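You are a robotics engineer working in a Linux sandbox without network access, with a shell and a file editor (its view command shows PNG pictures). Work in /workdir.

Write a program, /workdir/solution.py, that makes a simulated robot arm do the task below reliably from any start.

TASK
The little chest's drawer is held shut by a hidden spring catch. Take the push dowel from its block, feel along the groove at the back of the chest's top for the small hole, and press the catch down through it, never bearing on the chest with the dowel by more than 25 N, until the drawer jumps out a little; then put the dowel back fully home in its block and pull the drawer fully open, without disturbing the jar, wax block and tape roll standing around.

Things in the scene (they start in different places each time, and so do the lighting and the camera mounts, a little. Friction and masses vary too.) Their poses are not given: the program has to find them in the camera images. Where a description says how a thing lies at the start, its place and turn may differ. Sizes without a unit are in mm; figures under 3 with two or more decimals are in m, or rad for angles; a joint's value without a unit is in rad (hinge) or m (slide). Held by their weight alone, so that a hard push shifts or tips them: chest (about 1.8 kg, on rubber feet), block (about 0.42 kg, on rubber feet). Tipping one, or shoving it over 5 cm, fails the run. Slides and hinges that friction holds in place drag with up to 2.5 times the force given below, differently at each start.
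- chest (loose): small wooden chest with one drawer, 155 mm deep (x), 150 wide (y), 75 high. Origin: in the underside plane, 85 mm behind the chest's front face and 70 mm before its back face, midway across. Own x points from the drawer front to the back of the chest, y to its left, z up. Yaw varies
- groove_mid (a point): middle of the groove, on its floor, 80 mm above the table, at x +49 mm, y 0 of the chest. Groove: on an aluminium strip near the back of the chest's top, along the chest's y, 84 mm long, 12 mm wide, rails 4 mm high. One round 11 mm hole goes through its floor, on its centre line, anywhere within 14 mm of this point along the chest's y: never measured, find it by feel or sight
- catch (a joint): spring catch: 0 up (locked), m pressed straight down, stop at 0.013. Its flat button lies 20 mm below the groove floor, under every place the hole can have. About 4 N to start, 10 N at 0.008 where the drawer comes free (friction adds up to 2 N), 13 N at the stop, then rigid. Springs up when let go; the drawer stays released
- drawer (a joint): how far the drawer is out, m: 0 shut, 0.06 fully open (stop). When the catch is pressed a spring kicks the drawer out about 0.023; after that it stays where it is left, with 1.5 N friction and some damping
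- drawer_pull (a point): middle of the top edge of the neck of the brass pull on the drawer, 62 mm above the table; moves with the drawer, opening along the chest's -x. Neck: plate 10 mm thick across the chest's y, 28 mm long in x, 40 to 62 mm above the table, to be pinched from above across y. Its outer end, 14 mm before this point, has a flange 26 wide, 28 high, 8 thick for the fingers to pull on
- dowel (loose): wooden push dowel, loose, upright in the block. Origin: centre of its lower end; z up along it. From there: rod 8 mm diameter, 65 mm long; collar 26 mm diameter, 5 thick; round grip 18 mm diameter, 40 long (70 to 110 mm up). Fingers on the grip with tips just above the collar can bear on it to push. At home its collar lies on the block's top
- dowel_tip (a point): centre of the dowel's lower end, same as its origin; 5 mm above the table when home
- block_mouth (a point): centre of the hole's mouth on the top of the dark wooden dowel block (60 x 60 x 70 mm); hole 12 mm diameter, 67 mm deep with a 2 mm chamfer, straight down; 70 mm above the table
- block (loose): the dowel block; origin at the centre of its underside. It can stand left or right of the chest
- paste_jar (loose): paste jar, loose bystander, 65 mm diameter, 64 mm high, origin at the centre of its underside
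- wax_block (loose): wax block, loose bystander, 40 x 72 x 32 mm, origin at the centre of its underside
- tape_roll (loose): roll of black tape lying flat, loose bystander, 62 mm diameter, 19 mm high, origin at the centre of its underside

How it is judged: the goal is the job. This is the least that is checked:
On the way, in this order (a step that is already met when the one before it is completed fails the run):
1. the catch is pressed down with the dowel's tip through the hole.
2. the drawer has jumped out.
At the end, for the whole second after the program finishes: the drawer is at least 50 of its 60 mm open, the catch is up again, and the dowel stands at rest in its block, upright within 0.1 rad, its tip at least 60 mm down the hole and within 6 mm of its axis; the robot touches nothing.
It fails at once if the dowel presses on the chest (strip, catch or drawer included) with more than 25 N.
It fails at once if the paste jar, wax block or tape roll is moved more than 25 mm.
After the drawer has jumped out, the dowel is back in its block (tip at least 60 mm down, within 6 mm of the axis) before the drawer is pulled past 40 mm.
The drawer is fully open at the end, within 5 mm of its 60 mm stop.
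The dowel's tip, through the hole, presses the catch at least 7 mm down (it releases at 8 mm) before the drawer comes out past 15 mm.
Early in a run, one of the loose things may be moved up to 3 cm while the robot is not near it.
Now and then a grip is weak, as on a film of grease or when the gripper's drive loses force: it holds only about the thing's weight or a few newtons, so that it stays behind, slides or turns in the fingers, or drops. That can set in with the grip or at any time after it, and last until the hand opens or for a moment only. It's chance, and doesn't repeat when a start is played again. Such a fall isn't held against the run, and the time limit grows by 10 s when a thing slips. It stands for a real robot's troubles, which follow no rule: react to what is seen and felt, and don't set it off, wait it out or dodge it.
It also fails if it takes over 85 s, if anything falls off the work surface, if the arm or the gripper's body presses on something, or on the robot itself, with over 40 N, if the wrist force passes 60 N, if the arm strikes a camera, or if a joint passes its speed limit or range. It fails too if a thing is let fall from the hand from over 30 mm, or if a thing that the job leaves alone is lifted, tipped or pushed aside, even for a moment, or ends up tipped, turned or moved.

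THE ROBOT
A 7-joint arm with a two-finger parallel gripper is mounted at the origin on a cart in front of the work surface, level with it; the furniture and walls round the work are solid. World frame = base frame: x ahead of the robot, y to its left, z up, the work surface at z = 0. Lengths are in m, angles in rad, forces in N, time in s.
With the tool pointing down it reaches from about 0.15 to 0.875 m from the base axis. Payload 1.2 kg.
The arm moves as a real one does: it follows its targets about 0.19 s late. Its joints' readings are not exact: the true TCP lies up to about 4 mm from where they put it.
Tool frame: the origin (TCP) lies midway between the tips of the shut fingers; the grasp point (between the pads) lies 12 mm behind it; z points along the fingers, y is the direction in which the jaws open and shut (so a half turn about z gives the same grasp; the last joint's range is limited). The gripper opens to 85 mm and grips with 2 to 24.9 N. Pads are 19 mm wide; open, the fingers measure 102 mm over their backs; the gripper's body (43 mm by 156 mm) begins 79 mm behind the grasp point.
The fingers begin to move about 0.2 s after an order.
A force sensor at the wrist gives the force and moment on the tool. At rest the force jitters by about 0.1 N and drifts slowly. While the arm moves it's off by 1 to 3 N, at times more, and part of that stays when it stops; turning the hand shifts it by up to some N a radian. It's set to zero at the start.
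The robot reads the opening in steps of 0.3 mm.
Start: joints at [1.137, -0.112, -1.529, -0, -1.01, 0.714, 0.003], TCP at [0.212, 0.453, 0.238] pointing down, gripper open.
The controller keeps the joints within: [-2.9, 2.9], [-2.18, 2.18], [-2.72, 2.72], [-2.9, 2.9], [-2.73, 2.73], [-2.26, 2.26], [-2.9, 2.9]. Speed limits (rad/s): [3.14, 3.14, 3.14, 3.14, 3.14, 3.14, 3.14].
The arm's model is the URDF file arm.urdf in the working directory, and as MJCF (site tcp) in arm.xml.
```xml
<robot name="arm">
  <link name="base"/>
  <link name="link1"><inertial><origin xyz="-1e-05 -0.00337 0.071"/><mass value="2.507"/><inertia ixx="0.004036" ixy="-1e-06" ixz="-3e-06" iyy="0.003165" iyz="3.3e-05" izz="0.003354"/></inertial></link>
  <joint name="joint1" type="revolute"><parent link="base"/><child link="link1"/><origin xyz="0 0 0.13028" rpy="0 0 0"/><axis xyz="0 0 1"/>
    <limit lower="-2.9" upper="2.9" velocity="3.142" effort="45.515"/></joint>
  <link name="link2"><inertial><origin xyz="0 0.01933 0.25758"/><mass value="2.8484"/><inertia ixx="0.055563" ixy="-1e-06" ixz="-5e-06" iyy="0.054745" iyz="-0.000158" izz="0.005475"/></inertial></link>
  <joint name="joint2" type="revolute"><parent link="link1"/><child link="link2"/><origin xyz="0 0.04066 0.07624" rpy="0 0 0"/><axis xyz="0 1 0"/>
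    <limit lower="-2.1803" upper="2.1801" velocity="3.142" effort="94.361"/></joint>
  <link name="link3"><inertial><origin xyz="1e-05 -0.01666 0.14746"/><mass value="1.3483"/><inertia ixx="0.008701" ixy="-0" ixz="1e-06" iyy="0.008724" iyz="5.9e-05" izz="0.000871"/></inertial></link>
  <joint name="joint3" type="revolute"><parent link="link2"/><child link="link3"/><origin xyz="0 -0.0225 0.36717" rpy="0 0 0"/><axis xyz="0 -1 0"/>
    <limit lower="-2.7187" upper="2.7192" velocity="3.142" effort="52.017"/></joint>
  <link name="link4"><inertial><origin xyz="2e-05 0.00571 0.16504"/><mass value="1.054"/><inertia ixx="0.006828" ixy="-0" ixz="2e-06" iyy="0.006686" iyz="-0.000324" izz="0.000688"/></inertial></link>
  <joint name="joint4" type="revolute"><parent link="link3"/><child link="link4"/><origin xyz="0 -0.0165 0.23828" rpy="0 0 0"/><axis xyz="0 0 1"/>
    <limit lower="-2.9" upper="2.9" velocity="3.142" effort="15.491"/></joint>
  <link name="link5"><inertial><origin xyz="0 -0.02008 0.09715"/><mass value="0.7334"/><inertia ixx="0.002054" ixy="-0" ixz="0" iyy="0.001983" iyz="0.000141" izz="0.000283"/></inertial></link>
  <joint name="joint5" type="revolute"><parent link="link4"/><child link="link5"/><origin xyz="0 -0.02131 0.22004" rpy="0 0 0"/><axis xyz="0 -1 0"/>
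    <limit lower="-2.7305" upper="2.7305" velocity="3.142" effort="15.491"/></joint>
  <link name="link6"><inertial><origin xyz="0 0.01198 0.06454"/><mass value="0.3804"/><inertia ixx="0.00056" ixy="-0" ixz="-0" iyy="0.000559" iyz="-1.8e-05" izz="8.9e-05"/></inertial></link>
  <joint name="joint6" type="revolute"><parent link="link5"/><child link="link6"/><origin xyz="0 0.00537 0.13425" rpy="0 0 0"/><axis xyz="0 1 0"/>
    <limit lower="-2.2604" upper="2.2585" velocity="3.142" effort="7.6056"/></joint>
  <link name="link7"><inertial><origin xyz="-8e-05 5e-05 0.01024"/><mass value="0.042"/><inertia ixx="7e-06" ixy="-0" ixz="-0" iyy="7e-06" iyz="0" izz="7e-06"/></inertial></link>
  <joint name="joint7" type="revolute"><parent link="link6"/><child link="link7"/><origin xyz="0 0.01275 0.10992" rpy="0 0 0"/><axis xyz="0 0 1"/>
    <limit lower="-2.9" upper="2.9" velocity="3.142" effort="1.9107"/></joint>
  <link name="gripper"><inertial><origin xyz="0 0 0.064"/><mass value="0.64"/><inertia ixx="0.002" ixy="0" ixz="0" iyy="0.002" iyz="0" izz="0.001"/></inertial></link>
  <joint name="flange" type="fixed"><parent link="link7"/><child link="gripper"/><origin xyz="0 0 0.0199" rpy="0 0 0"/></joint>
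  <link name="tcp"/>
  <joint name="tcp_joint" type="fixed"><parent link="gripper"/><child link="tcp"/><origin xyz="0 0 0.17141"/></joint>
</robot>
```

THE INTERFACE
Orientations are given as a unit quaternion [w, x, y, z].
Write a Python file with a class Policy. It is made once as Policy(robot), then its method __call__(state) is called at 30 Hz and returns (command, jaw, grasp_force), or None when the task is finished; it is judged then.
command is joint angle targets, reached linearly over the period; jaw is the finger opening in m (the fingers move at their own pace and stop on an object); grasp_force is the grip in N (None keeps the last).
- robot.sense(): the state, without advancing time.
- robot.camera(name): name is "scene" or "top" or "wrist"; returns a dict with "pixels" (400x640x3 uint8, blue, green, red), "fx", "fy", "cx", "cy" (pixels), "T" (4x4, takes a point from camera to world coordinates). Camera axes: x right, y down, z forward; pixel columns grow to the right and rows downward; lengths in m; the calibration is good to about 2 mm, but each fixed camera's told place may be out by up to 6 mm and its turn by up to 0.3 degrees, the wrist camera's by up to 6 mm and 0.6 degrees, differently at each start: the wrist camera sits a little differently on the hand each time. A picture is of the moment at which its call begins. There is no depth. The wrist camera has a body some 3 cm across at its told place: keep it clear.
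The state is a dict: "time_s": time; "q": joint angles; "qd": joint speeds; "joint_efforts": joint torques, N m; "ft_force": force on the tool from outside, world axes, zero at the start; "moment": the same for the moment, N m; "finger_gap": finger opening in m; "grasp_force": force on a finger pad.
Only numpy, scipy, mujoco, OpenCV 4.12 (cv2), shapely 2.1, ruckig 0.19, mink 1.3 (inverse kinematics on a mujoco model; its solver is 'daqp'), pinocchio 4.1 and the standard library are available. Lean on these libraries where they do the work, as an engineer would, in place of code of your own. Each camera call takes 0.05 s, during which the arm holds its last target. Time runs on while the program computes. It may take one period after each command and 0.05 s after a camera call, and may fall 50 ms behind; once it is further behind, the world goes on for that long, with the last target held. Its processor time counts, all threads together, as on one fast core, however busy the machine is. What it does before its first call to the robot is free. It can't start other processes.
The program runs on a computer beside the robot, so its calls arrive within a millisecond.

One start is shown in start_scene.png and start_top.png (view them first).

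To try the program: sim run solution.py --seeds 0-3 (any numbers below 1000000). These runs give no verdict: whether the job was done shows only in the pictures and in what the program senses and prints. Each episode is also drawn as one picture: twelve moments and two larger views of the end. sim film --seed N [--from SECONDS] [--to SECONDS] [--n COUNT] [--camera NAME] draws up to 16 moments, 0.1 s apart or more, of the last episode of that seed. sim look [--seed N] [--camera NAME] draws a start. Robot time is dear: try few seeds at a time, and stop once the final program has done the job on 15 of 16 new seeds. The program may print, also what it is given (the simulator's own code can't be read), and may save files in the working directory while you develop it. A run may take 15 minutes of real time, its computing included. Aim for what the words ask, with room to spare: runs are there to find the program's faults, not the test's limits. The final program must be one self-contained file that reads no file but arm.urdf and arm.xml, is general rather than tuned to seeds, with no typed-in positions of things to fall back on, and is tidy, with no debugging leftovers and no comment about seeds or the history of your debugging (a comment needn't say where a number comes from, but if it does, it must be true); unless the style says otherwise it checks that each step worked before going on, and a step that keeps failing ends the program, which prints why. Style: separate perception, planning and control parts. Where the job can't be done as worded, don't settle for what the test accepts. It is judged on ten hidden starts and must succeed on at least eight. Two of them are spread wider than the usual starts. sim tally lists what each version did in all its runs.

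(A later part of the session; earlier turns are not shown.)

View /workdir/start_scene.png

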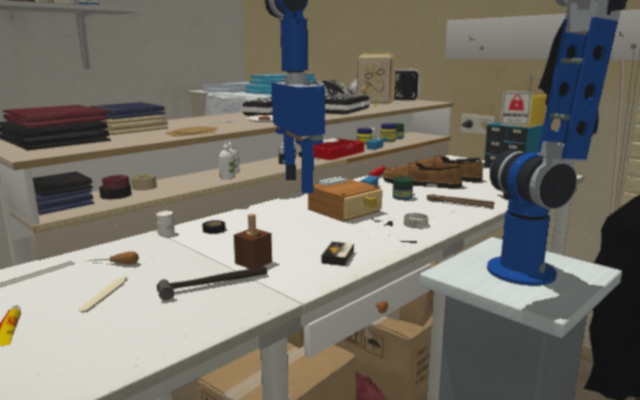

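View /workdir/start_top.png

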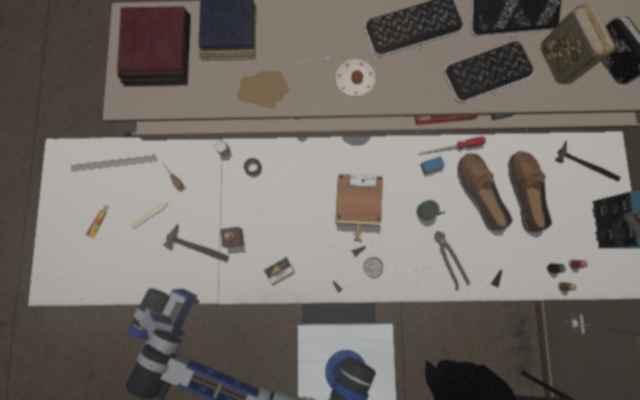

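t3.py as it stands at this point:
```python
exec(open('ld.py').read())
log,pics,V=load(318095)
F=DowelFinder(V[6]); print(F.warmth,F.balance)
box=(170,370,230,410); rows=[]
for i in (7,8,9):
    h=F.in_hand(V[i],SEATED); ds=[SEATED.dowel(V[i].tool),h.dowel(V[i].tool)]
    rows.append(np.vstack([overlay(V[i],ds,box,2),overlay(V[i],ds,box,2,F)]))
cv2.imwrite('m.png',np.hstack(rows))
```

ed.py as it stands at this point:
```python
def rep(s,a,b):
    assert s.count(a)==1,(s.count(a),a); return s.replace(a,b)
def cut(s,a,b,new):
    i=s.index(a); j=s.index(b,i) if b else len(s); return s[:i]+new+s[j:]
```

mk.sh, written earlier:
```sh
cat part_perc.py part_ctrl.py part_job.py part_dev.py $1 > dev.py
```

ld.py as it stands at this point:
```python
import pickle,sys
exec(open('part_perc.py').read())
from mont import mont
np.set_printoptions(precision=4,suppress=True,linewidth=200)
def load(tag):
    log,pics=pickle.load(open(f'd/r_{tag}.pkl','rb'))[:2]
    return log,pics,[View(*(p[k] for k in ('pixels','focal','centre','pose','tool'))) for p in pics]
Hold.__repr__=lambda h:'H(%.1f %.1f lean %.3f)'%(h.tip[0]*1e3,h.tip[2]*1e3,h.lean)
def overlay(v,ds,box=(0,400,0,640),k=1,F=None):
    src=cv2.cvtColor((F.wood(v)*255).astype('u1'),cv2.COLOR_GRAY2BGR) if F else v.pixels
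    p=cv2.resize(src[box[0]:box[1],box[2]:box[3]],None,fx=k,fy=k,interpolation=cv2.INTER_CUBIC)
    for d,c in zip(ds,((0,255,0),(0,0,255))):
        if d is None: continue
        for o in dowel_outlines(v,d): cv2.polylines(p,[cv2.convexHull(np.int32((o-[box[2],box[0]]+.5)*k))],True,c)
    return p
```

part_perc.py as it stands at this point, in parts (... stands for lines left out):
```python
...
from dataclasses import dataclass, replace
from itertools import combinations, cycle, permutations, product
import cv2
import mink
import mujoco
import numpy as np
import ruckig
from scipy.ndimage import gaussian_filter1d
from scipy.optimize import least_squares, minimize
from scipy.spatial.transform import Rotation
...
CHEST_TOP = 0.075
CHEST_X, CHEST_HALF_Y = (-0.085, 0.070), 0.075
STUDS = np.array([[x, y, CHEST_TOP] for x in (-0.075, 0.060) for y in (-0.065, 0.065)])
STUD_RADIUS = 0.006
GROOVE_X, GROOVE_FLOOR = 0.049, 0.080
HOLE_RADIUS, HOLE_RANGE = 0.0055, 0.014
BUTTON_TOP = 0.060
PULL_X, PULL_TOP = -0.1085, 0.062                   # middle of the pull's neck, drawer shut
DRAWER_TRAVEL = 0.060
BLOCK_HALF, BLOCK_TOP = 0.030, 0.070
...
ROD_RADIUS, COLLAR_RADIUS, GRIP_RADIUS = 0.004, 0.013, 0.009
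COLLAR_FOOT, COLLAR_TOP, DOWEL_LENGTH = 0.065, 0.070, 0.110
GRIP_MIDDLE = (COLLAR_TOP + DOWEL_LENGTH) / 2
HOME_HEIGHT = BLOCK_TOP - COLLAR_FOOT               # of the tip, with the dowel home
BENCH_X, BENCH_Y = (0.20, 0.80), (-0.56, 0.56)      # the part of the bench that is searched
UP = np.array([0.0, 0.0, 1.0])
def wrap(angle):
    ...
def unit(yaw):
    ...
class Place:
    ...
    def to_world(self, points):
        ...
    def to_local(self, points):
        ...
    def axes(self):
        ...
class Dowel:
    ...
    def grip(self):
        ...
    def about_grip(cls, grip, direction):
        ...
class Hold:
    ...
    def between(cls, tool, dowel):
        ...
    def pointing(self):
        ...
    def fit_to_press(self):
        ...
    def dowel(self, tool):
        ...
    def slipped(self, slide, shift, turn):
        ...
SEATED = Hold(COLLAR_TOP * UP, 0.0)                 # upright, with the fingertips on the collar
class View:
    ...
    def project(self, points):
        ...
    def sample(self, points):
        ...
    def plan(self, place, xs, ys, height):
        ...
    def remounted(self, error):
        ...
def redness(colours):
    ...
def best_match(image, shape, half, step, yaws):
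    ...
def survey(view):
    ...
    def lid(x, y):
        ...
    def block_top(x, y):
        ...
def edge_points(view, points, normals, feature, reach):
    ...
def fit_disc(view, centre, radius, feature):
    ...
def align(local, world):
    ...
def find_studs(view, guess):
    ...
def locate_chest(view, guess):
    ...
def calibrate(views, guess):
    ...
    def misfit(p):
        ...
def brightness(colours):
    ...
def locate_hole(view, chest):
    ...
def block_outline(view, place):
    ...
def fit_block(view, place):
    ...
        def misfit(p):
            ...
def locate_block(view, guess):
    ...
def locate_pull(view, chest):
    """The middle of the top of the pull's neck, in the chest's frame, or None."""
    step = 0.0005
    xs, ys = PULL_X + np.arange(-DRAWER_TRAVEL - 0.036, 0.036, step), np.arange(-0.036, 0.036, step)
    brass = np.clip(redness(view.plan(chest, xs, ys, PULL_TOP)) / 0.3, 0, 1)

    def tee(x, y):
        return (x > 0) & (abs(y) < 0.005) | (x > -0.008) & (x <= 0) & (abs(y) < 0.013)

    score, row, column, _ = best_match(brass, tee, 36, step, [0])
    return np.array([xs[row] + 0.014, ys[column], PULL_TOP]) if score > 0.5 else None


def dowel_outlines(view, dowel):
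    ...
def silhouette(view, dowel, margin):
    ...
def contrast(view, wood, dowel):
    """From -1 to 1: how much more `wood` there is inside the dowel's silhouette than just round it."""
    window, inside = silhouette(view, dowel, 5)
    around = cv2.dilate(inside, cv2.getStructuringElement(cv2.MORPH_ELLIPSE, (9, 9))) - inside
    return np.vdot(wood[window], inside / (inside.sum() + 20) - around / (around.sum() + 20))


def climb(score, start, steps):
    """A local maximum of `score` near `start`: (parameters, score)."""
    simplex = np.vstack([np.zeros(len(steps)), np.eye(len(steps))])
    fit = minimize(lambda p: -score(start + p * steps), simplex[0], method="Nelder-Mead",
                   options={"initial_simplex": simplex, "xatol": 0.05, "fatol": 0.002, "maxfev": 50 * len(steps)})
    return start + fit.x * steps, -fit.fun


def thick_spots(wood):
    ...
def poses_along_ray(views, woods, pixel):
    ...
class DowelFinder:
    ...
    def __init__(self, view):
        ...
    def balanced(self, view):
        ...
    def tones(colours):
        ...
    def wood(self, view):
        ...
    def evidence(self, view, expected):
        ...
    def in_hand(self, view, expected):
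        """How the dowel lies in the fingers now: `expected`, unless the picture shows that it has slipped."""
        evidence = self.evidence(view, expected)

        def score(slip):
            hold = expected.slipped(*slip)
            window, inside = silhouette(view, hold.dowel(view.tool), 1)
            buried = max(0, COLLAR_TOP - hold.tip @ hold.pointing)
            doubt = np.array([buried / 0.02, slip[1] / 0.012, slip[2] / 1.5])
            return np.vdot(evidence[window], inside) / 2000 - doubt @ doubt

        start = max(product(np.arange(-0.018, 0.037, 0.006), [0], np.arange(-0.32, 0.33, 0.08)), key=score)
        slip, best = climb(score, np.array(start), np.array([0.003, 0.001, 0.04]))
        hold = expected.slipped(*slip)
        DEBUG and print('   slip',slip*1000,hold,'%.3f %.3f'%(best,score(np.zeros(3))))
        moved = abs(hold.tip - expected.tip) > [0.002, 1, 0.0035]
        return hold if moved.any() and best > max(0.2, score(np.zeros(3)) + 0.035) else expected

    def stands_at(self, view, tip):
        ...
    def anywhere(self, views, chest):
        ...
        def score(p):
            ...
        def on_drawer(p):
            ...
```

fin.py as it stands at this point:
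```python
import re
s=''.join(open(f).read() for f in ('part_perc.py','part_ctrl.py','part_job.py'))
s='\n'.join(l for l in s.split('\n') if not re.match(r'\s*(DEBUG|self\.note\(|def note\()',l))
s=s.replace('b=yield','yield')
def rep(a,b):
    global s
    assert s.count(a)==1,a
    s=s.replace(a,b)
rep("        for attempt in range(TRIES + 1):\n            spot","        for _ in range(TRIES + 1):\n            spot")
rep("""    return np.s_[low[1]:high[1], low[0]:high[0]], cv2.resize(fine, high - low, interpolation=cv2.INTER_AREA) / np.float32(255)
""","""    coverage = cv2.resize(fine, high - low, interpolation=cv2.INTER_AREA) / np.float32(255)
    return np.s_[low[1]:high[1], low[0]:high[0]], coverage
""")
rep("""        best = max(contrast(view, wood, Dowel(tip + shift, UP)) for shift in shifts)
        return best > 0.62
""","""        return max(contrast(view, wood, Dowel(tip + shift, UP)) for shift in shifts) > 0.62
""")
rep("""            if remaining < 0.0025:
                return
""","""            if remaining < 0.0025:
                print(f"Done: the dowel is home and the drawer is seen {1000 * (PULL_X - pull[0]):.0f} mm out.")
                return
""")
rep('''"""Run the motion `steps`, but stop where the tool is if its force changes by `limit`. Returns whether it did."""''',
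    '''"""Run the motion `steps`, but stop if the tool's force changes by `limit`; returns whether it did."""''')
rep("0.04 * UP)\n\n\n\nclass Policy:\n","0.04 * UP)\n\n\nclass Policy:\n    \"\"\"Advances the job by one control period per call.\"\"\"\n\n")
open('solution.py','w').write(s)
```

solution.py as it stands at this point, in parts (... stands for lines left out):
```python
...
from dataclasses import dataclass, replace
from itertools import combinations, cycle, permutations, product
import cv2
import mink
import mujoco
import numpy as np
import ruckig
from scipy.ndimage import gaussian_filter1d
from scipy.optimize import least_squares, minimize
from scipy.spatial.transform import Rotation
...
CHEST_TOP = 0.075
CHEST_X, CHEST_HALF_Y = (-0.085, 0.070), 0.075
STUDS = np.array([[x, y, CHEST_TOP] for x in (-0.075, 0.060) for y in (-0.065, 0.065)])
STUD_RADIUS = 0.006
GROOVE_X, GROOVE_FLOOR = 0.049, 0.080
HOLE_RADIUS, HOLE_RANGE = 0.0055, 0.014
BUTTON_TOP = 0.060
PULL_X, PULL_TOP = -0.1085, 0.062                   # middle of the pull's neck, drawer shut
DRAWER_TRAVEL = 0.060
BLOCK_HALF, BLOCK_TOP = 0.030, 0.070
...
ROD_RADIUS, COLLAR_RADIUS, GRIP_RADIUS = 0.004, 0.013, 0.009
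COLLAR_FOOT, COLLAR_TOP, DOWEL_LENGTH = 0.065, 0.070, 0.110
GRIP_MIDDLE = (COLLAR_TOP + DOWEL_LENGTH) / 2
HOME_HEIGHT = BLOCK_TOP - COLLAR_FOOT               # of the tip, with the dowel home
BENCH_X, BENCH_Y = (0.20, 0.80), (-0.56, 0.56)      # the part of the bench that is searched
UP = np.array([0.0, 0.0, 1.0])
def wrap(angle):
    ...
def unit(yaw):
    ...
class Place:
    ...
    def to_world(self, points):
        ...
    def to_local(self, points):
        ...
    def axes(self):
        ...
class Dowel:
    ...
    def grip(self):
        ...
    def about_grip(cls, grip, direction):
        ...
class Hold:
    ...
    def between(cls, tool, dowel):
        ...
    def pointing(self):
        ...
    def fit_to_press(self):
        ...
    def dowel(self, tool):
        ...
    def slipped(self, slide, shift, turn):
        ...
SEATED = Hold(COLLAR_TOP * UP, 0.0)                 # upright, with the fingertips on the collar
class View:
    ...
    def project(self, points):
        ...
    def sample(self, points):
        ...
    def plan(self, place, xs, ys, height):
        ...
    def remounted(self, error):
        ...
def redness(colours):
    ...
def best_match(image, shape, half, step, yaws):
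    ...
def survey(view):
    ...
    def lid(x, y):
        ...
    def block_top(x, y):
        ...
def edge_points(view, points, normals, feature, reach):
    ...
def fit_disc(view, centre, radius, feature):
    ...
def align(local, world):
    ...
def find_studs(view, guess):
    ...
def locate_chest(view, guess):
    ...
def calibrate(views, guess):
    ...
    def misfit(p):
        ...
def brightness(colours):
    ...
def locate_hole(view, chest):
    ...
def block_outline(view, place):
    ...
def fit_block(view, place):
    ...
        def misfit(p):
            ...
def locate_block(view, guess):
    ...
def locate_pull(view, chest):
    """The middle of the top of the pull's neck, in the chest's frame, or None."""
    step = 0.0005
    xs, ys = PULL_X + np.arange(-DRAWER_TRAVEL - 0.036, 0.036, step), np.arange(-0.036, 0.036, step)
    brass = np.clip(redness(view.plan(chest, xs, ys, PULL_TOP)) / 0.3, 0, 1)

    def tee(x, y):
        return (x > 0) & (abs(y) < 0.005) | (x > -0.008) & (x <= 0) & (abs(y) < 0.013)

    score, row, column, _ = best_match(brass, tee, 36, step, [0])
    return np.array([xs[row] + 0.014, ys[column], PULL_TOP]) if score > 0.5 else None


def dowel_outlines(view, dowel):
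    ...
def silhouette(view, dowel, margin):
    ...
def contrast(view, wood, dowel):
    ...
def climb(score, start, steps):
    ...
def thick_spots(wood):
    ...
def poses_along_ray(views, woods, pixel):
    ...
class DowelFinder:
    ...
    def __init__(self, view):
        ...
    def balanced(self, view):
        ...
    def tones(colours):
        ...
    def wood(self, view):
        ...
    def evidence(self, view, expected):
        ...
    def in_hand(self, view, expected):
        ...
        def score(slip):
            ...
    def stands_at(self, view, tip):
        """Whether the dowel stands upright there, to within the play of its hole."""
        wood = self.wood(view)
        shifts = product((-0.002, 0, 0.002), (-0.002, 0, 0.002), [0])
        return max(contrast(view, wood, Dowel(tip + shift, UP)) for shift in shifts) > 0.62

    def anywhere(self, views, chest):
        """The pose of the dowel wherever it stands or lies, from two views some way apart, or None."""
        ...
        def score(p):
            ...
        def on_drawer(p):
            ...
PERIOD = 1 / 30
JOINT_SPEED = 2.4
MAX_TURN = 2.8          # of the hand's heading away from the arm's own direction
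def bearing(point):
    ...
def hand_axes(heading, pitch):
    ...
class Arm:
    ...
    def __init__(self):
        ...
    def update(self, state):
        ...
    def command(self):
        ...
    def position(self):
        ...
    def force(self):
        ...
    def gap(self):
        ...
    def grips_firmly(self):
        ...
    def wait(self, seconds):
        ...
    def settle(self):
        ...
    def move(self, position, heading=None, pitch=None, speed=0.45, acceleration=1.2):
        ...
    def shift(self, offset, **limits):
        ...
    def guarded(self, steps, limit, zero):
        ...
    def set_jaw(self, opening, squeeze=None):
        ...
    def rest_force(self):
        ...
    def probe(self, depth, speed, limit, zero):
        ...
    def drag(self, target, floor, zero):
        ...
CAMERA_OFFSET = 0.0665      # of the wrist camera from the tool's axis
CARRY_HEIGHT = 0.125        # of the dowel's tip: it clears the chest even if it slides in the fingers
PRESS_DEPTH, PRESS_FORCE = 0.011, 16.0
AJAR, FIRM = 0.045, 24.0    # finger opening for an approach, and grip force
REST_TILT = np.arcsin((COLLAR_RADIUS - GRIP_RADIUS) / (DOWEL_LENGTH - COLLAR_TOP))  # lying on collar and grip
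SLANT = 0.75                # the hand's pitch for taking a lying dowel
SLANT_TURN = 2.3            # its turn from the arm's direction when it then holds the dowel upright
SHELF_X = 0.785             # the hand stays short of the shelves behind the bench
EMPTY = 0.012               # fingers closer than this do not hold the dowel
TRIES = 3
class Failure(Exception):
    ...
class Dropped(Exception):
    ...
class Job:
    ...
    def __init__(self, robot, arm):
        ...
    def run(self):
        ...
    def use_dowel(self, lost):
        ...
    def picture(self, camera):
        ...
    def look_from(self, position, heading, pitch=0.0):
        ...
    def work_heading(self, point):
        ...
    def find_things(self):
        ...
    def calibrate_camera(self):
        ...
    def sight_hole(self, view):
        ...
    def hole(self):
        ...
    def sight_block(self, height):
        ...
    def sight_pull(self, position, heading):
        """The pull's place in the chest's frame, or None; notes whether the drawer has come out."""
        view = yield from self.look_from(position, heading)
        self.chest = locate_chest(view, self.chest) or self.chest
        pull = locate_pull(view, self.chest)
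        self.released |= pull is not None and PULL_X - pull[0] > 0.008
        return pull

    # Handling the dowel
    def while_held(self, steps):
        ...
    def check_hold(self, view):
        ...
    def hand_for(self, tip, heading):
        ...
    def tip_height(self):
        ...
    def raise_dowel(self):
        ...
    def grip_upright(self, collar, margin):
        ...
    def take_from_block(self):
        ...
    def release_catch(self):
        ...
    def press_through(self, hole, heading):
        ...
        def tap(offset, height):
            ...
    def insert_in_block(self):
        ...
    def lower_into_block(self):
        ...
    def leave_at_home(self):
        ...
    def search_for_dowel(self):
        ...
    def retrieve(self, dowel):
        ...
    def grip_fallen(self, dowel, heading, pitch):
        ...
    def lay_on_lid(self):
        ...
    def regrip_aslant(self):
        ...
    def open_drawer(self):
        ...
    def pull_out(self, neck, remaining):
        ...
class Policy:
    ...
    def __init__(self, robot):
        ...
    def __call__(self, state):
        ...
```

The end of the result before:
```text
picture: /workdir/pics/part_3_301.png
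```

```bash
cd /workdir; cat > hooks4.py <<'E'
_ch=Job.check_hold; N=[0]
def ch(s,v):
    _ch(s,v); N[0]+=1
    if N[0]==2: raise Failure('dev stop')
Job.check_hold=ch
E
sh mk.sh hooks4.py; sim run dev.py --seeds 301 | grep -v -e drawn -e printed | tee o.txt; T=$(grep tag o.txt | awk '{print $2}'); sed -i "s/load([0-9]*)/load($T)/; s/(7,8,9)/(6,7,8)/" t3.py; python t3.py
```

View /workdir/m.png

```text
seed 301: ran (17.7 s, 0.05 s of it while the program computed)
  peaks (forces smoothed over 0.04 s; joint_speed as a share of its limit): {'wrist_N': 7.72, 'joint_speed': 0.57}
    0.0 #0 survey P(0.5660 0.0130 yaw 0.2094 z 0.0000) P(0.4730 -0.1940 yaw -0.2618 z 0.0000)
    6.6 #4 cal (array([-0.0001, -0.002 , -0.0001, -0.0012,  0.0083,  0.0022]), P(0.5585 0.0135 yaw 0.2074 z 0.0000), np.float64(0.19648569993475062))
    6.6 #4 hole P(0.5585 0.0133 yaw 0.2072 z 0.0000) [ 0.0493 -0.0071  0.08  ]
    6.6 #4 hole P(0.5583 0.0136 yaw 0.2077 z 0.0000) [ 0.0489 -0.0072  0.08  ]
    6.6 #4 hole P(0.5586 0.0135 yaw 0.2083 z 0.0000) [ 0.0488 -0.0073  0.08  ]
    6.6 #4 hole P(0.5582 0.0134 yaw 0.2078 z 0.0000) [ 0.0486 -0.0071  0.08  ]
    8.2 #5 block P(0.4813 -0.1919 yaw -0.3728 z 0.0000)
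    11.3 #5 seated True [ 0.     -0.      0.0007] [ 0.2153 -0.3824  2.4551]
    14.4 #7 hole P(0.5582 0.0138 yaw 0.2079 z 0.0000) [ 0.0488 -0.0072  0.08  ]
       slip [ -3.283    1.3378 300.6512] H(28.0 62.7 lean 0.301) 1.430 0.934
    14.4 #7 hold H(28.0 62.7 lean 0.301) 0.017442 33.171653877943754
    16.4 #8 slant block P(0.4813 -0.1921 yaw -0.3702 z 0.0000) P(0.4813 -0.1919 yaw -0.3728 z 0.0000)
       slip [   9.1061   -1.3677 -351.1911] H(-1.8 75.7 lean -0.051) 2.131 1.742
    16.4 #8 hold H(-1.8 75.7 lean -0.051) 0.017442 33.17333970218897
    Giving up: dev stop.
    tag 308691
    grip dips at []
1 run
0.6379553 [1.0575 0.9892 0.9583]
   slip [-0.0546 -1.0809 36.5699] H(2.2 69.9 lean 0.037) 2.200 2.168
   slip [ -3.283    1.3378 300.6512] H(28.0 62.7 lean 0.301) 1.430 0.934
   slip [  2.1456   0.2851 -18.8087] H(-1.4 72.1 lean -0.019) 2.289 2.279
```

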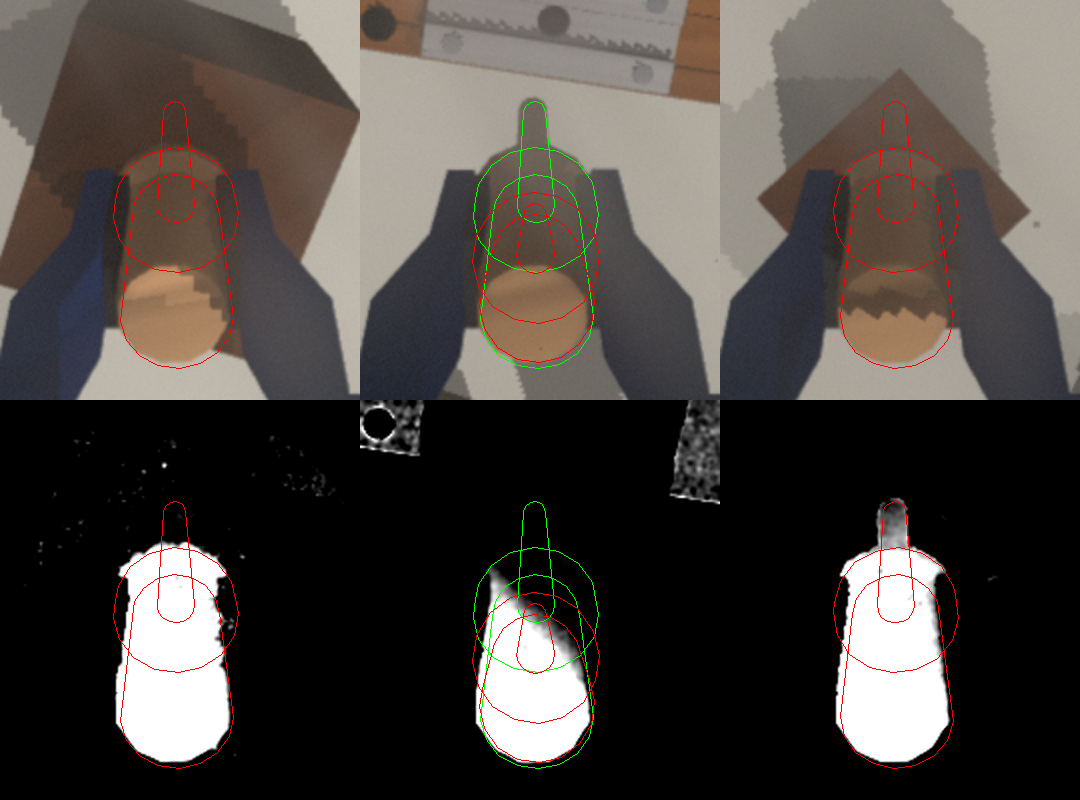

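```bash
cd /workdir; cat > t7.py <<'E'
exec(open('part_perc.py').read().replace("        moved = abs(hold.tip","        self.last=hold,best-score(np.zeros(3))\n        moved = abs(hold.tip"))
exec(open('ld.py').read().replace("exec(open('part_perc.py').read())",""))
import glob
DEBUG=False
def edge_support(view,dowel,k=5,g=4):
    window, inside = silhouette(view, dowel, 8)
    patch = cv2.GaussianBlur(view.pixels[window].astype(np.float32), (0, 0), 1.0)
    slope = np.hypot(*np.gradient(patch, axis=(0, 1))).max(axis=2)
    edges = cv2.dilate(np.clip((slope-1) / g, 0, 1), np.ones((k, k)))
    rim = inside - cv2.erode(inside, np.ones((3, 3)))
    return np.vdot(edges, rim) / (rim.sum() + 1)
for f in sorted(glob.glob('d/r_*.pkl')):
    tag=f[4:-4]
    log,pics,V=load(tag)
    ts=np.array([l['time_s'] for l in log])
    held=[i for i,p in enumerate(pics) if p['name']=='wrist' and (lambda l:l['jaw']==0 and .016<l['finger_gap']<.019)(log[min(np.searchsorted(ts,p['t']),len(log)-1)])]
    if len(held)<2: continue
    F=DowelFinder(V[held[0]])
    for i in held[1:]:
        v=V[i]
        if v.tool[2,3]<.1 or v.tool[2,2]>-.94: continue
        r=F.in_hand(v,SEATED); h,m=F.last
        e=lambda h:edge_support(v,h.dowel(v.tool))
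        print(tag,i,h,'%.3f'%m,' ' if r is SEATED else '*','edges seated %.2f new %.2f |'%(e(SEATED),e(h)),' '.join('%.2f'%e(h.slipped(*s)) for s in ((.008,0,0),(0,0,.05),(0,0,-.05),(0,0,.1),(0,0,-.1))))
E
python t7.py
```

```text
304764 9 H(0.0 70.9 lean 0.002) 0.009   edges seated 0.93 new 0.93 | 0.76 0.90 0.93 0.78 0.94
304764 10 H(0.6 70.8 lean 0.007) 0.004   edges seated 0.95 new 0.96 | 0.77 0.92 0.96 0.82 0.90
307055 7 H(0.4 71.0 lean 0.005) 0.005   edges seated 0.94 new 0.93 | 0.82 0.89 0.94 0.83 0.94
307055 14 H(-1.9 69.4 lean -0.023) 0.009   edges seated 0.83 new 0.88 | 0.78 0.83 0.90 0.79 0.90
307055 15 H(-1.9 70.5 lean -0.025) 0.015   edges seated 0.82 new 0.86 | 0.79 0.78 0.86 0.76 0.83
307055 16 H(-1.7 69.8 lean -0.022) 0.004   edges seated 0.86 new 0.89 | 0.74 0.83 0.91 0.70 0.90
308228 7 H(-1.4 71.2 lean -0.012) 0.038   edges seated 0.98 new 0.98 | 0.79 0.97 0.94 0.94 0.91
308228 8 H(-0.9 70.0 lean -0.005) 0.021   edges seated 0.97 new 0.97 | 0.83 0.95 0.95 0.93 0.91
308691 7 H(28.0 62.7 lean 0.301) 0.496 * edges seated 0.82 new 0.68 | 0.47 0.68 0.68 0.52 0.64
308691 8 H(-1.4 72.1 lean -0.019) 0.010   edges seated 0.71 new 0.69 | 0.51 0.70 0.68 0.69 0.69
310818 7 H(0.5 70.4 lean 0.004) 0.003   edges seated 0.91 new 0.91 | 0.75 0.86 0.92 0.74 0.93
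311899 7 H(-0.6 70.9 lean -0.004) 0.024   edges seated 0.98 new 0.98 | 0.76 0.94 0.94 0.83 0.89
311899 8 H(-0.1 71.1 lean -0.001) 0.008   edges seated 0.98 new 0.98 | 0.80 0.96 0.98 0.87 0.93
316972 7 H(-0.5 70.1 lean -0.002) 0.010   edges seated 0.97 new 0.98 | 0.81 0.97 0.96 0.95 0.91
316972 8 H(-21.8 62.1 lean -0.263) 0.147 * edges seated 0.97 new 0.82 | 0.90 0.83 0.84 0.82 0.83
316972 9 H(-0.2 71.2 lean 0.001) 0.015   edges seated 0.98 new 0.97 | 0.85 0.96 0.96 0.92 0.91
318095 7 H(2.6 70.7 lean 0.039) 0.018   edges seated 0.92 new 0.92 | 0.75 0.87 0.94 0.73 0.94
318095 8 H(4.8 77.4 lean 0.052) 0.274 * edges seated 0.89 new 0.96 | 0.77 0.90 0.97 0.74 0.92
318095 9 H(4.4 77.3 lean 0.050) 0.281 * edges seated 0.77 new 0.91 | 0.87 0.85 0.92 0.65 0.86
319921 7 H(4.5 73.4 lean 0.045) 0.080 * edges seated 0.90 new 0.95 | 0.73 0.94 0.92 0.83 0.87
319921 8 H(4.6 73.4 lean 0.048) 0.090 * edges seated 0.87 new 0.97 | 0.79 0.95 0.97 0.85 0.94
319921 9 H(2.0 88.3 lean 0.026) 0.799 * edges seated 0.88 new 0.93 | 0.66 0.95 0.88 0.83 0.84
319921 10 H(-1.1 87.9 lean 0.001) 0.875 * edges seated 0.82 new 0.98 | 0.78 0.96 0.93 0.77 0.88
327978 8 H(-0.4 71.6 lean -0.003) 0.029   edges seated 0.97 new 0.98 | 0.79 0.96 0.98 0.90 0.98
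327978 9 H(-1.2 70.9 lean -0.009) 0.046   edges seated 0.97 new 0.97 | 0.78 0.95 0.94 0.88 0.93
327978 10 H(-0.5 71.7 lean -0.004) 0.035   edges seated 0.97 new 0.97 | 0.78 0.96 0.95 0.89 0.94
327978 11 H(-1.1 71.4 lean -0.010) 0.040   edges seated 0.96 new 0.97 | 0.74 0.93 0.97 0.92 0.93
330924 7 H(-0.8 70.2 lean -0.006) 0.009   edges seated 0.95 new 0.96 | 0.74 0.92 0.92 0.83 0.91
330924 8 H(-41.6 71.6 lean -0.473) 0.515 * edges seated 0.75 new 0.78 | 0.71 0.78 0.78 0.78 0.78
330924 9 H(-3.2 71.0 lean -0.024) 0.082 * edges seated 0.85 new 0.85 | 0.80 0.84 0.83 0.82 0.81
331068 10 H(-0.5 71.6 lean -0.005) 0.021   edges seated 0.87 new 0.87 | 0.61 0.82 0.84 0.67 0.80
331068 11 H(-0.6 69.8 lean -0.003) 0.011   edges seated 0.96 new 0.96 | 0.77 0.92 0.94 0.81 0.90
```

```bash
cd /workdir; python - <<'E'
s=open('t7.py').read()
a=s.index('def edge_support'); b=s.index('for f in sorted')
s=s[:a]+'''def edge_support(view,dowel):
    window, inside = silhouette(view, dowel, 8)
    patch = cv2.GaussianBlur(view.pixels[window].astype(np.float32), (0, 0), 1.0)
    down, right = (cv2.dilate(abs(slope).max(axis=2), kernel) for slope,kernel in zip(np.gradient(patch, axis=(0, 1)),(np.ones((7,1)),np.ones((1,7)))))
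    rim = abs(np.array(np.gradient(inside)))
    return np.vdot(np.clip((np.array([down,right])-1)/4,0,1), rim) / (rim.sum() + 1), np.vdot(np.clip((down-1)/4,0,1), rim[0]) / (rim[0].sum() + 1)
'''+s[b:]
s=s.replace("edge_support(v,h.dowel(v.tool))","edge_support(v,h.dowel(v.tool))[K]").replace("DEBUG=False","DEBUG=False;K=int(sys.argv[1])").replace("        print(tag,i","        if r is not SEATED or i==7: print(tag,i")
open('t8.py','w').write(s)
E
python t8.py 0; echo; python t8.py 1
```

```text
307055 7 H(0.4 71.0 lean 0.005) 0.005   edges seated 0.85 new 0.86 | 0.74 0.81 0.84 0.76 0.80
308228 7 H(-1.4 71.2 lean -0.012) 0.038   edges seated 0.93 new 0.94 | 0.66 0.90 0.88 0.87 0.78
308691 7 H(28.0 62.7 lean 0.301) 0.496 * edges seated 0.74 new 0.59 | 0.35 0.57 0.56 0.43 0.48
310818 7 H(0.5 70.4 lean 0.004) 0.003   edges seated 0.85 new 0.84 | 0.66 0.77 0.83 0.67 0.78
311899 7 H(-0.6 70.9 lean -0.004) 0.024   edges seated 0.91 new 0.90 | 0.59 0.86 0.83 0.76 0.75
316972 7 H(-0.5 70.1 lean -0.002) 0.010   edges seated 0.90 new 0.91 | 0.72 0.88 0.86 0.85 0.82
316972 8 H(-21.8 62.1 lean -0.263) 0.147 * edges seated 0.87 new 0.72 | 0.73 0.73 0.69 0.71 0.66
318095 7 H(2.6 70.7 lean 0.039) 0.018   edges seated 0.84 new 0.86 | 0.68 0.78 0.89 0.66 0.86
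318095 8 H(4.8 77.4 lean 0.052) 0.274 * edges seated 0.77 new 0.90 | 0.71 0.80 0.90 0.68 0.83
318095 9 H(4.4 77.3 lean 0.050) 0.281 * edges seated 0.72 new 0.88 | 0.78 0.79 0.86 0.62 0.78
319921 7 H(4.5 73.4 lean 0.045) 0.080 * edges seated 0.78 new 0.88 | 0.60 0.86 0.83 0.77 0.73
319921 8 H(4.6 73.4 lean 0.048) 0.090 * edges seated 0.79 new 0.94 | 0.72 0.88 0.91 0.78 0.87
319921 9 H(2.0 88.3 lean 0.026) 0.799 * edges seated 0.74 new 0.83 | 0.58 0.84 0.79 0.75 0.73
319921 10 H(-1.1 87.9 lean 0.001) 0.875 * edges seated 0.68 new 0.90 | 0.74 0.85 0.83 0.69 0.79
330924 7 H(-0.8 70.2 lean -0.006) 0.009   edges seated 0.92 new 0.93 | 0.62 0.87 0.86 0.80 0.78
330924 8 H(-41.6 71.6 lean -0.473) 0.515 * edges seated 0.65 new 0.67 | 0.57 0.67 0.68 0.66 0.67
330924 9 H(-3.2 71.0 lean -0.024) 0.082 * edges seated 0.76 new 0.78 | 0.69 0.76 0.75 0.72 0.70

307055 7 H(0.4 71.0 lean 0.005) 0.005   edges seated 0.71 new 0.72 | 0.51 0.61 0.72 0.59 0.66
308228 7 H(-1.4 71.2 lean -0.012) 0.038   edges seated 0.85 new 0.85 | 0.39 0.76 0.78 0.73 0.68
308691 7 H(28.0 62.7 lean 0.301) 0.496 * edges seated 0.76 new 0.45 | 0.08 0.45 0.42 0.22 0.33
310818 7 H(0.5 70.4 lean 0.004) 0.003   edges seated 0.79 new 0.79 | 0.48 0.67 0.79 0.58 0.76
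311899 7 H(-0.6 70.9 lean -0.004) 0.024   edges seated 0.84 new 0.83 | 0.28 0.74 0.72 0.59 0.62
316972 7 H(-0.5 70.1 lean -0.002) 0.010   edges seated 0.83 new 0.82 | 0.45 0.73 0.78 0.71 0.75
316972 8 H(-21.8 62.1 lean -0.263) 0.147 * edges seated 0.78 new 0.57 | 0.69 0.56 0.57 0.50 0.50
318095 7 H(2.6 70.7 lean 0.039) 0.018   edges seated 0.77 new 0.75 | 0.46 0.68 0.81 0.56 0.81
318095 8 H(4.8 77.4 lean 0.052) 0.274 * edges seated 0.67 new 0.81 | 0.48 0.71 0.82 0.55 0.76
318095 9 H(4.4 77.3 lean 0.050) 0.281 * edges seated 0.57 new 0.83 | 0.68 0.73 0.82 0.54 0.74
319921 7 H(4.5 73.4 lean 0.045) 0.080 * edges seated 0.69 new 0.79 | 0.35 0.74 0.75 0.66 0.67
319921 8 H(4.6 73.4 lean 0.048) 0.090 * edges seated 0.62 new 0.86 | 0.50 0.75 0.84 0.67 0.85
319921 9 H(2.0 88.3 lean 0.026) 0.799 * edges seated 0.69 new 0.81 | 0.38 0.80 0.78 0.72 0.73
319921 10 H(-1.1 87.9 lean 0.001) 0.875 * edges seated 0.50 new 0.78 | 0.57 0.74 0.69 0.49 0.68
330924 7 H(-0.8 70.2 lean -0.006) 0.009   edges seated 0.81 new 0.82 | 0.29 0.71 0.74 0.64 0.71
330924 8 H(-41.6 71.6 lean -0.473) 0.515 * edges seated 0.38 new 0.62 | 0.32 0.64 0.64 0.63 0.61
330924 9 H(-3.2 71.0 lean -0.024) 0.082 * edges seated 0.53 new 0.53 | 0.38 0.48 0.46 0.45 0.42
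```

```bash
cd /workdir; cat >> ed.py <<'E'

def edit(f,*pairs):
    s=open(f).read()
    for a,b in pairs:
        assert s.count(a)==1,a
        s=s.replace(a,b)
    open(f,'w').write(s)
E
python - <<'E'
from ed import edit
edit('part_perc.py',
('''def climb(score''','''def edge_support(view, dowel):
    """From 0 to 1: how much of the dowel's outline lies on edges. Unlike colour, these show through haze."""
    window, inside = silhouette(view, dowel, 8)
    patch = cv2.GaussianBlur(view.pixels[window].astype(np.float32), (0, 0), 1.0)
    down, right = (abs(slope).max(axis=2) for slope in np.gradient(patch, axis=(0, 1)))
    edges = np.array([cv2.dilate(down, np.ones((7, 1))), cv2.dilate(right, np.ones((1, 7)))])
    outline = np.abs(np.gradient(inside))
    return np.vdot(np.clip((edges - 1) / 4, 0, 1), outline) / (outline.sum() + 1)


def climb(score'''),
("`expected`, unless the picture shows that it has slipped.","`expected`, unless colours and edges both show a slip."),
('''        return hold if moved.any() and best > max(0.2, score(np.zeros(3)) + 0.035) else expected
''','''        colours_agree = best > max(0.2, score(np.zeros(3)) + 0.035)
        edges_agree = edge_support(view, hold.dowel(view.tool)) > edge_support(view, expected.dowel(view.tool)) + 0.05
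        return hold if moved.any() and colours_agree and edges_agree else expected
'''))
E
cat > t9.py <<'E'
exec(open('part_perc.py').read().replace("    return np.array([xs[row] + 0.014","    SC.append(score)\n    return np.array([xs[row] + 0.014"))
exec(open('ld.py').read().replace("exec(open('part_perc.py').read())",""))
import glob
DEBUG=False;SC=[]
def smudge(v,p,a=.45,s=45,off=(0,0)):
    u=v.project(p)+off; y,x=np.mgrid[:400,:640]; al=(a*np.exp(-((x-u[0])**2+(y-u[1])**2)/(2*s*s)))[...,None]
    lev=np.percentile(v.pixels.reshape(-1,3),70,axis=0)
    return replace(v,pixels=np.uint8(v.pixels*(1-al)+al*lev))
for f in sorted(glob.glob('d/r_*.pkl')):
    tag=f[4:-4]
    log,pics,V=load(tag)
    ts=np.array([l['time_s'] for l in log]); L=lambda i:log[min(np.searchsorted(ts,pics[i]['t']),len(log)-1)]
    held=[i for i,p in enumerate(pics) if p['name']=='wrist' and L(i)['jaw']==0 and .016<L(i)['finger_gap']<.019]
    if len(held)<2: continue
    F=DowelFinder(V[held[0]]); c,b=survey(V[0]); c=locate_chest(V[held[0]-2],c); vb=V[held[0]-1]; b=locate_block(vb,b)
    if b is None or c is None: print(tag,'skip'); continue
    o=tag
    r=[locate_block(smudge(vb,b.to_world([0,0,.07]),off=k),b) for k in ((0,0),(45,0),(0,-45))]
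    o+=' block '+' '.join('None' if x is None else '%.1f'%(1e3*np.hypot(x.x-b.x,x.y-b.y)) for x in r)
    v=V[held[0]-2]; x=find_studs(smudge(v,c.to_world(STUDS[0])),c); o+=' studs %s'%(x and len(x[0]))
    h=locate_hole(v,c); h2=locate_hole(smudge(v,c.to_world([.049,0,.08])),c); o+=' hole %s'%(None if h2 is None or h is None else '%.1f'%(1e3*np.linalg.norm(h-h2)))
    for i in range(held[0]+1,len(V)):
        v=V[i]; loc=c.to_local(v.tool[:3,3]); lb=b.to_local(v.tool[:3,3])
        if abs(loc[1])<.005 and -.18<loc[0]<-.05:
            cc=locate_chest(v,c) or c; p=locate_pull(v,cc)
            if p is None: o+=' pullNone'; continue
            q=locate_pull(smudge(v,cc.to_world(p)),cc); o+=' pull %.2f>%.2f %s'%(SC[-2],SC[-1],None if q is None else '%.1f'%(1e3*np.linalg.norm(p-q)))
        if np.hypot(*lb[:2])<.004 and abs(lb[2]-.145)<.004 and L(i)['jaw']>0:
            t=b.to_world(HOME_HEIGHT*UP); vs=smudge(v,t+.08*UP)
            sh=list(product((-.002,0,.002),(-.002,0,.002),[0]))
            cs=lambda v:max(contrast(v,w,Dowel(t+s,UP)) for w in [F.wood(v)] for s in sh); es=lambda v:max(edge_support(v,Dowel(t+s,UP)) for s in sh)
            o+=' home c %.2f>%.2f e %.2f>%.2f'%(cs(v),cs(vs),es(v),es(vs))
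        if i in held and abs(lb[2]-.195)<.01 and np.hypot(*lb[:2])<.08:
            o+=' empty e %.2f'%max(edge_support(v,Dowel(b.to_world(HOME_HEIGHT*UP)+s,UP)) for s in product((-.002,0,.002),(-.002,0,.002),[0]))
    print(o)
E
python t9.py
```

```text
304764 block 0.0 0.0 0.0 studs 2 hole 0.0 pull 0.73>0.27 None
307055 block 0.0 0.0 0.0 studs 2 hole None pull 0.75>0.46 None empty e 0.34 home c 0.78>0.02 e 0.87>0.73 pull 0.72>0.45 None pull 0.71>0.45 None
308228 block 0.0 0.1 0.0 studs 4 hole None pull 0.81>0.52 0.0 empty e 0.15 home c 0.79>0.23 e 0.94>0.89 pull 0.78>0.52 0.5 pull 0.73>0.49 None
308691 block 0.0 None 0.0 studs 2 hole 0.1
310818 block 0.0 0.0 0.0 studs 2 hole 0.0
311899 block 0.0 0.1 0.0 studs 3 hole 0.0 pull 0.88>0.45 None empty e 0.20 home c 0.83>0.04 e 0.88>0.84 pull 0.84>0.44 None pull 0.81>0.41 None
316972 block 0.0 0.0 0.0 studs None hole 0.2 pull 0.81>0.56 0.0 pull 0.78>0.56 0.5 pull 0.71>0.53 1.0 pull 0.74>0.53 0.5
318095 block 0.0 0.0 0.0 studs 2 hole 0.1 pull 0.73>0.43 None empty e 0.11 home c 0.88>0.04 e 0.96>0.91 pull 0.71>0.43 None pull 0.69>0.41 None
319921 block 0.0 0.1 0.0 studs 3 hole 0.1 pull 0.74>0.57 0.5 empty e 0.18 home c 0.81>0.04 e 0.90>0.83 pull 0.65>0.51 0.5
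327978 block 0.0 0.1 0.0 studs None hole 0.1 pull 0.74>0.46 None empty e 0.06 home c 0.84>-0.07 e 0.90>0.87 pull 0.77>0.58 0.5 pull 0.63>0.41 None
330924 block 0.0 0.1 0.0 studs None hole None home c 0.70>-0.06 e 0.88>0.86 pull 0.83>0.39 None pull 0.74>0.60 0.5 pull 0.78>0.44 None
331068 block 0.0 0.0 0.0 studs 2 hole None pull 0.83>0.49 None empty e 0.37 home c 0.82>0.02 e 0.87>0.83 pull 0.80>0.35 None pull 0.73>0.30 None
```

```bash
cd /workdir; python - <<'E'
from ed import edit
s=open('t9.py').read()
s=s.replace('''.replace("    return np.array([xs[row] + 0.014"''','''.replace("if score > 0.5 else","if score > 0 else").replace("    return np.array([xs[row] + 0.014"''').replace("    print(o)","    print(tag,re.findall(r'pull \\S+ \\S+',o))").replace("import glob","import glob,re").replace("smudge(v,cc.to_world(p))","smudge(v,cc.to_world(p),off=OFF)").replace("SC=[]","SC=[];OFF=eval(sys.argv[1])")
open('t10.py','w').write(s)
E
python t10.py 0,0;echo; python t10.py 15,30; echo;python t10.py 0,-30
```

```text
304764 ['pull 0.73>0.27 0.5']
307055 ['pull 0.75>0.46 0.0', 'pull 0.72>0.45 0.5', 'pull 0.71>0.45 0.0']
308228 ['pull 0.81>0.52 0.0', 'pull 0.78>0.52 0.5', 'pull 0.73>0.49 0.5']
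308691 []
310818 []
311899 ['pull 0.88>0.45 0.0', 'pull 0.84>0.44 0.5', 'pull 0.81>0.41 0.5']
316972 ['pull 0.81>0.56 0.0', 'pull 0.78>0.56 0.5', 'pull 0.71>0.53 1.0', 'pull 0.74>0.53 0.5']
318095 ['pull 0.73>0.43 0.0', 'pull 0.71>0.43 0.0', 'pull 0.69>0.41 0.5']
319921 ['pull 0.74>0.57 0.5', 'pull 0.65>0.51 0.5']
327978 ['pull 0.74>0.46 0.5', 'pull 0.77>0.58 0.5', 'pull 0.63>0.41 0.5']
330924 ['pull 0.83>0.39 0.0', 'pull 0.74>0.60 0.5', 'pull 0.78>0.44 0.5']
331068 ['pull 0.83>0.49 0.0', 'pull 0.80>0.35 0.0', 'pull 0.73>0.30 0.5']

304764 ['pull 0.73>0.42 0.5']
307055 ['pull 0.75>0.60 0.0', 'pull 0.72>0.44 0.0', 'pull 0.71>0.46 0.5']
308228 ['pull 0.81>0.72 0.0', 'pull 0.78>0.51 0.0', 'pull 0.73>0.49 0.0']
308691 []
310818 []
311899 ['pull 0.88>0.62 0.0', 'pull 0.84>0.43 0.0', 'pull 0.81>0.41 0.0']
316972 ['pull 0.81>0.74 0.0', 'pull 0.78>0.55 0.0', 'pull 0.71>0.46 0.5', 'pull 0.74>0.52 0.5']
318095 ['pull 0.73>0.59 0.0', 'pull 0.71>0.43 0.0', 'pull 0.69>0.42 0.0']
319921 ['pull 0.74>0.71 0.5', 'pull 0.65>0.52 0.0']
327978 ['pull 0.74>0.64 0.5', 'pull 0.77>0.57 0.0', 'pull 0.63>0.42 0.7']
330924 ['pull 0.83>0.39 2.0', 'pull 0.74>0.57 0.5', 'pull 0.78>0.42 0.5']
331068 ['pull 0.83>0.67 0.0', 'pull 0.80>0.35 0.5', 'pull 0.73>0.30 3.0']

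304764 ['pull 0.73>0.27 0.0']
307055 ['pull 0.75>0.45 0.0', 'pull 0.72>0.58 0.5', 'pull 0.71>0.58 0.0']
308228 ['pull 0.81>0.51 0.0', 'pull 0.78>0.69 0.5', 'pull 0.73>0.65 0.5']
308691 []
310818 []
311899 ['pull 0.88>0.45 0.5', 'pull 0.84>0.63 0.5', 'pull 0.81>0.58 0.5']
316972 ['pull 0.81>0.54 0.5', 'pull 0.78>0.71 0.0', 'pull 0.71>0.62 0.5', 'pull 0.74>0.68 0.5']
318095 ['pull 0.73>0.42 0.0', 'pull 0.71>0.57 0.0', 'pull 0.69>0.54 0.5']
319921 ['pull 0.74>0.56 0.5', 'pull 0.65>0.63 0.5']
327978 ['pull 0.74>0.44 0.0', 'pull 0.77>0.72 0.5', 'pull 0.63>0.57 0.7']
330924 ['pull 0.83>0.57 0.5', 'pull 0.74>0.67 0.5', 'pull 0.78>0.59 0.5']
331068 ['pull 0.83>0.48 0.0', 'pull 0.80>0.50 0.5', 'pull 0.73>0.42 0.5']
```

```bash
cd /workdir; python - <<'E'
from ed import edit
edit('part_perc.py',
("PULL_TOP]) if score > 0.5 else None","PULL_TOP]) if score > 0.25 else None"),
('''        shifts = product((-0.002, 0, 0.002), (-0.002, 0, 0.002), [0])
        best = max(contrast(view, wood, Dowel(tip + shift, UP)) for shift in shifts)
        DEBUG and print('   stands',best)
        return best > 0.62
''','''        poses = [Dowel(tip + shift, UP) for shift in product((-0.002, 0, 0.002), (-0.002, 0, 0.002), [0])]
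        DEBUG and print('   stands',max(contrast(view,wood,p) for p in poses),max(edge_support(view,p) for p in poses))
        return any(contrast(view, wood, pose) > 0.62 or edge_support(view, pose) > 0.7 for pose in poses)
'''))
edit('part_job.py',
('''        view = yield from self.look_from(position, heading)
        self.chest = locate_chest(view, self.chest) or self.chest
        pull = locate_pull(view, self.chest)
        self.note('pull',self.chest,pull)
        self.released |= pull is not None and PULL_X - pull[0] > 0.008
        return pull
''','''        for aside in (0, 0.03, -0.03):
            view = yield from self.look_from(position + aside * self.chest.axes()[:, 1], heading)
            self.chest = locate_chest(view, self.chest) or self.chest
            pull = locate_pull(view, self.chest)
            self.note('pull',self.chest,pull)
            if pull is not None:
                self.released |= PULL_X - pull[0] > 0.008
                return pull
        return None
'''))
s=open('fin.py').read()
a=s.index('rep("""        best = max(contrast'); b=s.index('rep("""            if remaining')
open('fin.py','w').write(s[:a]+s[b:])
E
python fin.py; python -m pyflakes solution.py; awk 'length>118{print FNR}' solution.py; sh mk.sh;  sim run dev.py --seeds 301 | grep -v -e drawn -e printed -e ' hole P' -e survey -e ' cal '
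```

```text
seed 301: ran (41.28 s, 0.06 s of it while the program computed)
  peaks (forces smoothed over 0.04 s; joint_speed as a share of its limit): {'wrist_N': 12.27, 'joint_speed': 0.58}
    8.2 #5 block P(0.4813 -0.1919 yaw -0.3724 z 0.0000)
    11.3 #5 seated True [ 0.     -0.      0.0007] [ 0.3943 -0.4617  2.4459]
       slip [ -3.287    1.3171 301.8379] H(28.1 62.6 lean 0.302) 1.430 0.926
    14.4 #7 hold H(0.0 70.0 lean 0.000) 0.017442 32.82484168186784
    17.4 #7 tap 0 [ 0.049  -0.0072  0.0732] [ 0.4495  0.0479 -0.4751]
    19.9 #7 press False [ 0.0012  0.0002 -0.0303] [-1.2968 -0.4763 11.4168]
    22.3 #8 pull P(0.5585 0.0131 yaw 0.2078 z 0.0000) [-0.1305  0.      0.062 ]
    23.8 #9 block P(0.4817 -0.1918 yaw -0.3724 z 0.0000)
       slip [ -4.2311   1.853  374.422 ] H(34.8 59.5 lean 0.374) 1.353 0.712
    23.8 #9 hold H(0.0 70.0 lean 0.000) 0.017442 32.823503986001015
    28.0 #9 home [ 0.     -0.      0.0058] [-0.2618 -0.2904  5.0871]
       stands 0.7241424 0.8847805
    32.6 #11 pull P(0.5579 0.0128 yaw 0.2085 z 0.0000) [-0.13   0.     0.062]
    35.5 #11 grip 0.009792 [-0.1309  0.0005  0.0468]
    37.6 #11 stop False [2.5281 3.3069 5.1311] [-0.1683  0.0002  0.0467]
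    39.9 #12 pull P(0.5580 0.0127 yaw 0.2083 z 0.0000) [-0.1675  0.0005  0.062 ]
    tag 308691
    grip dips at []
1 run
```

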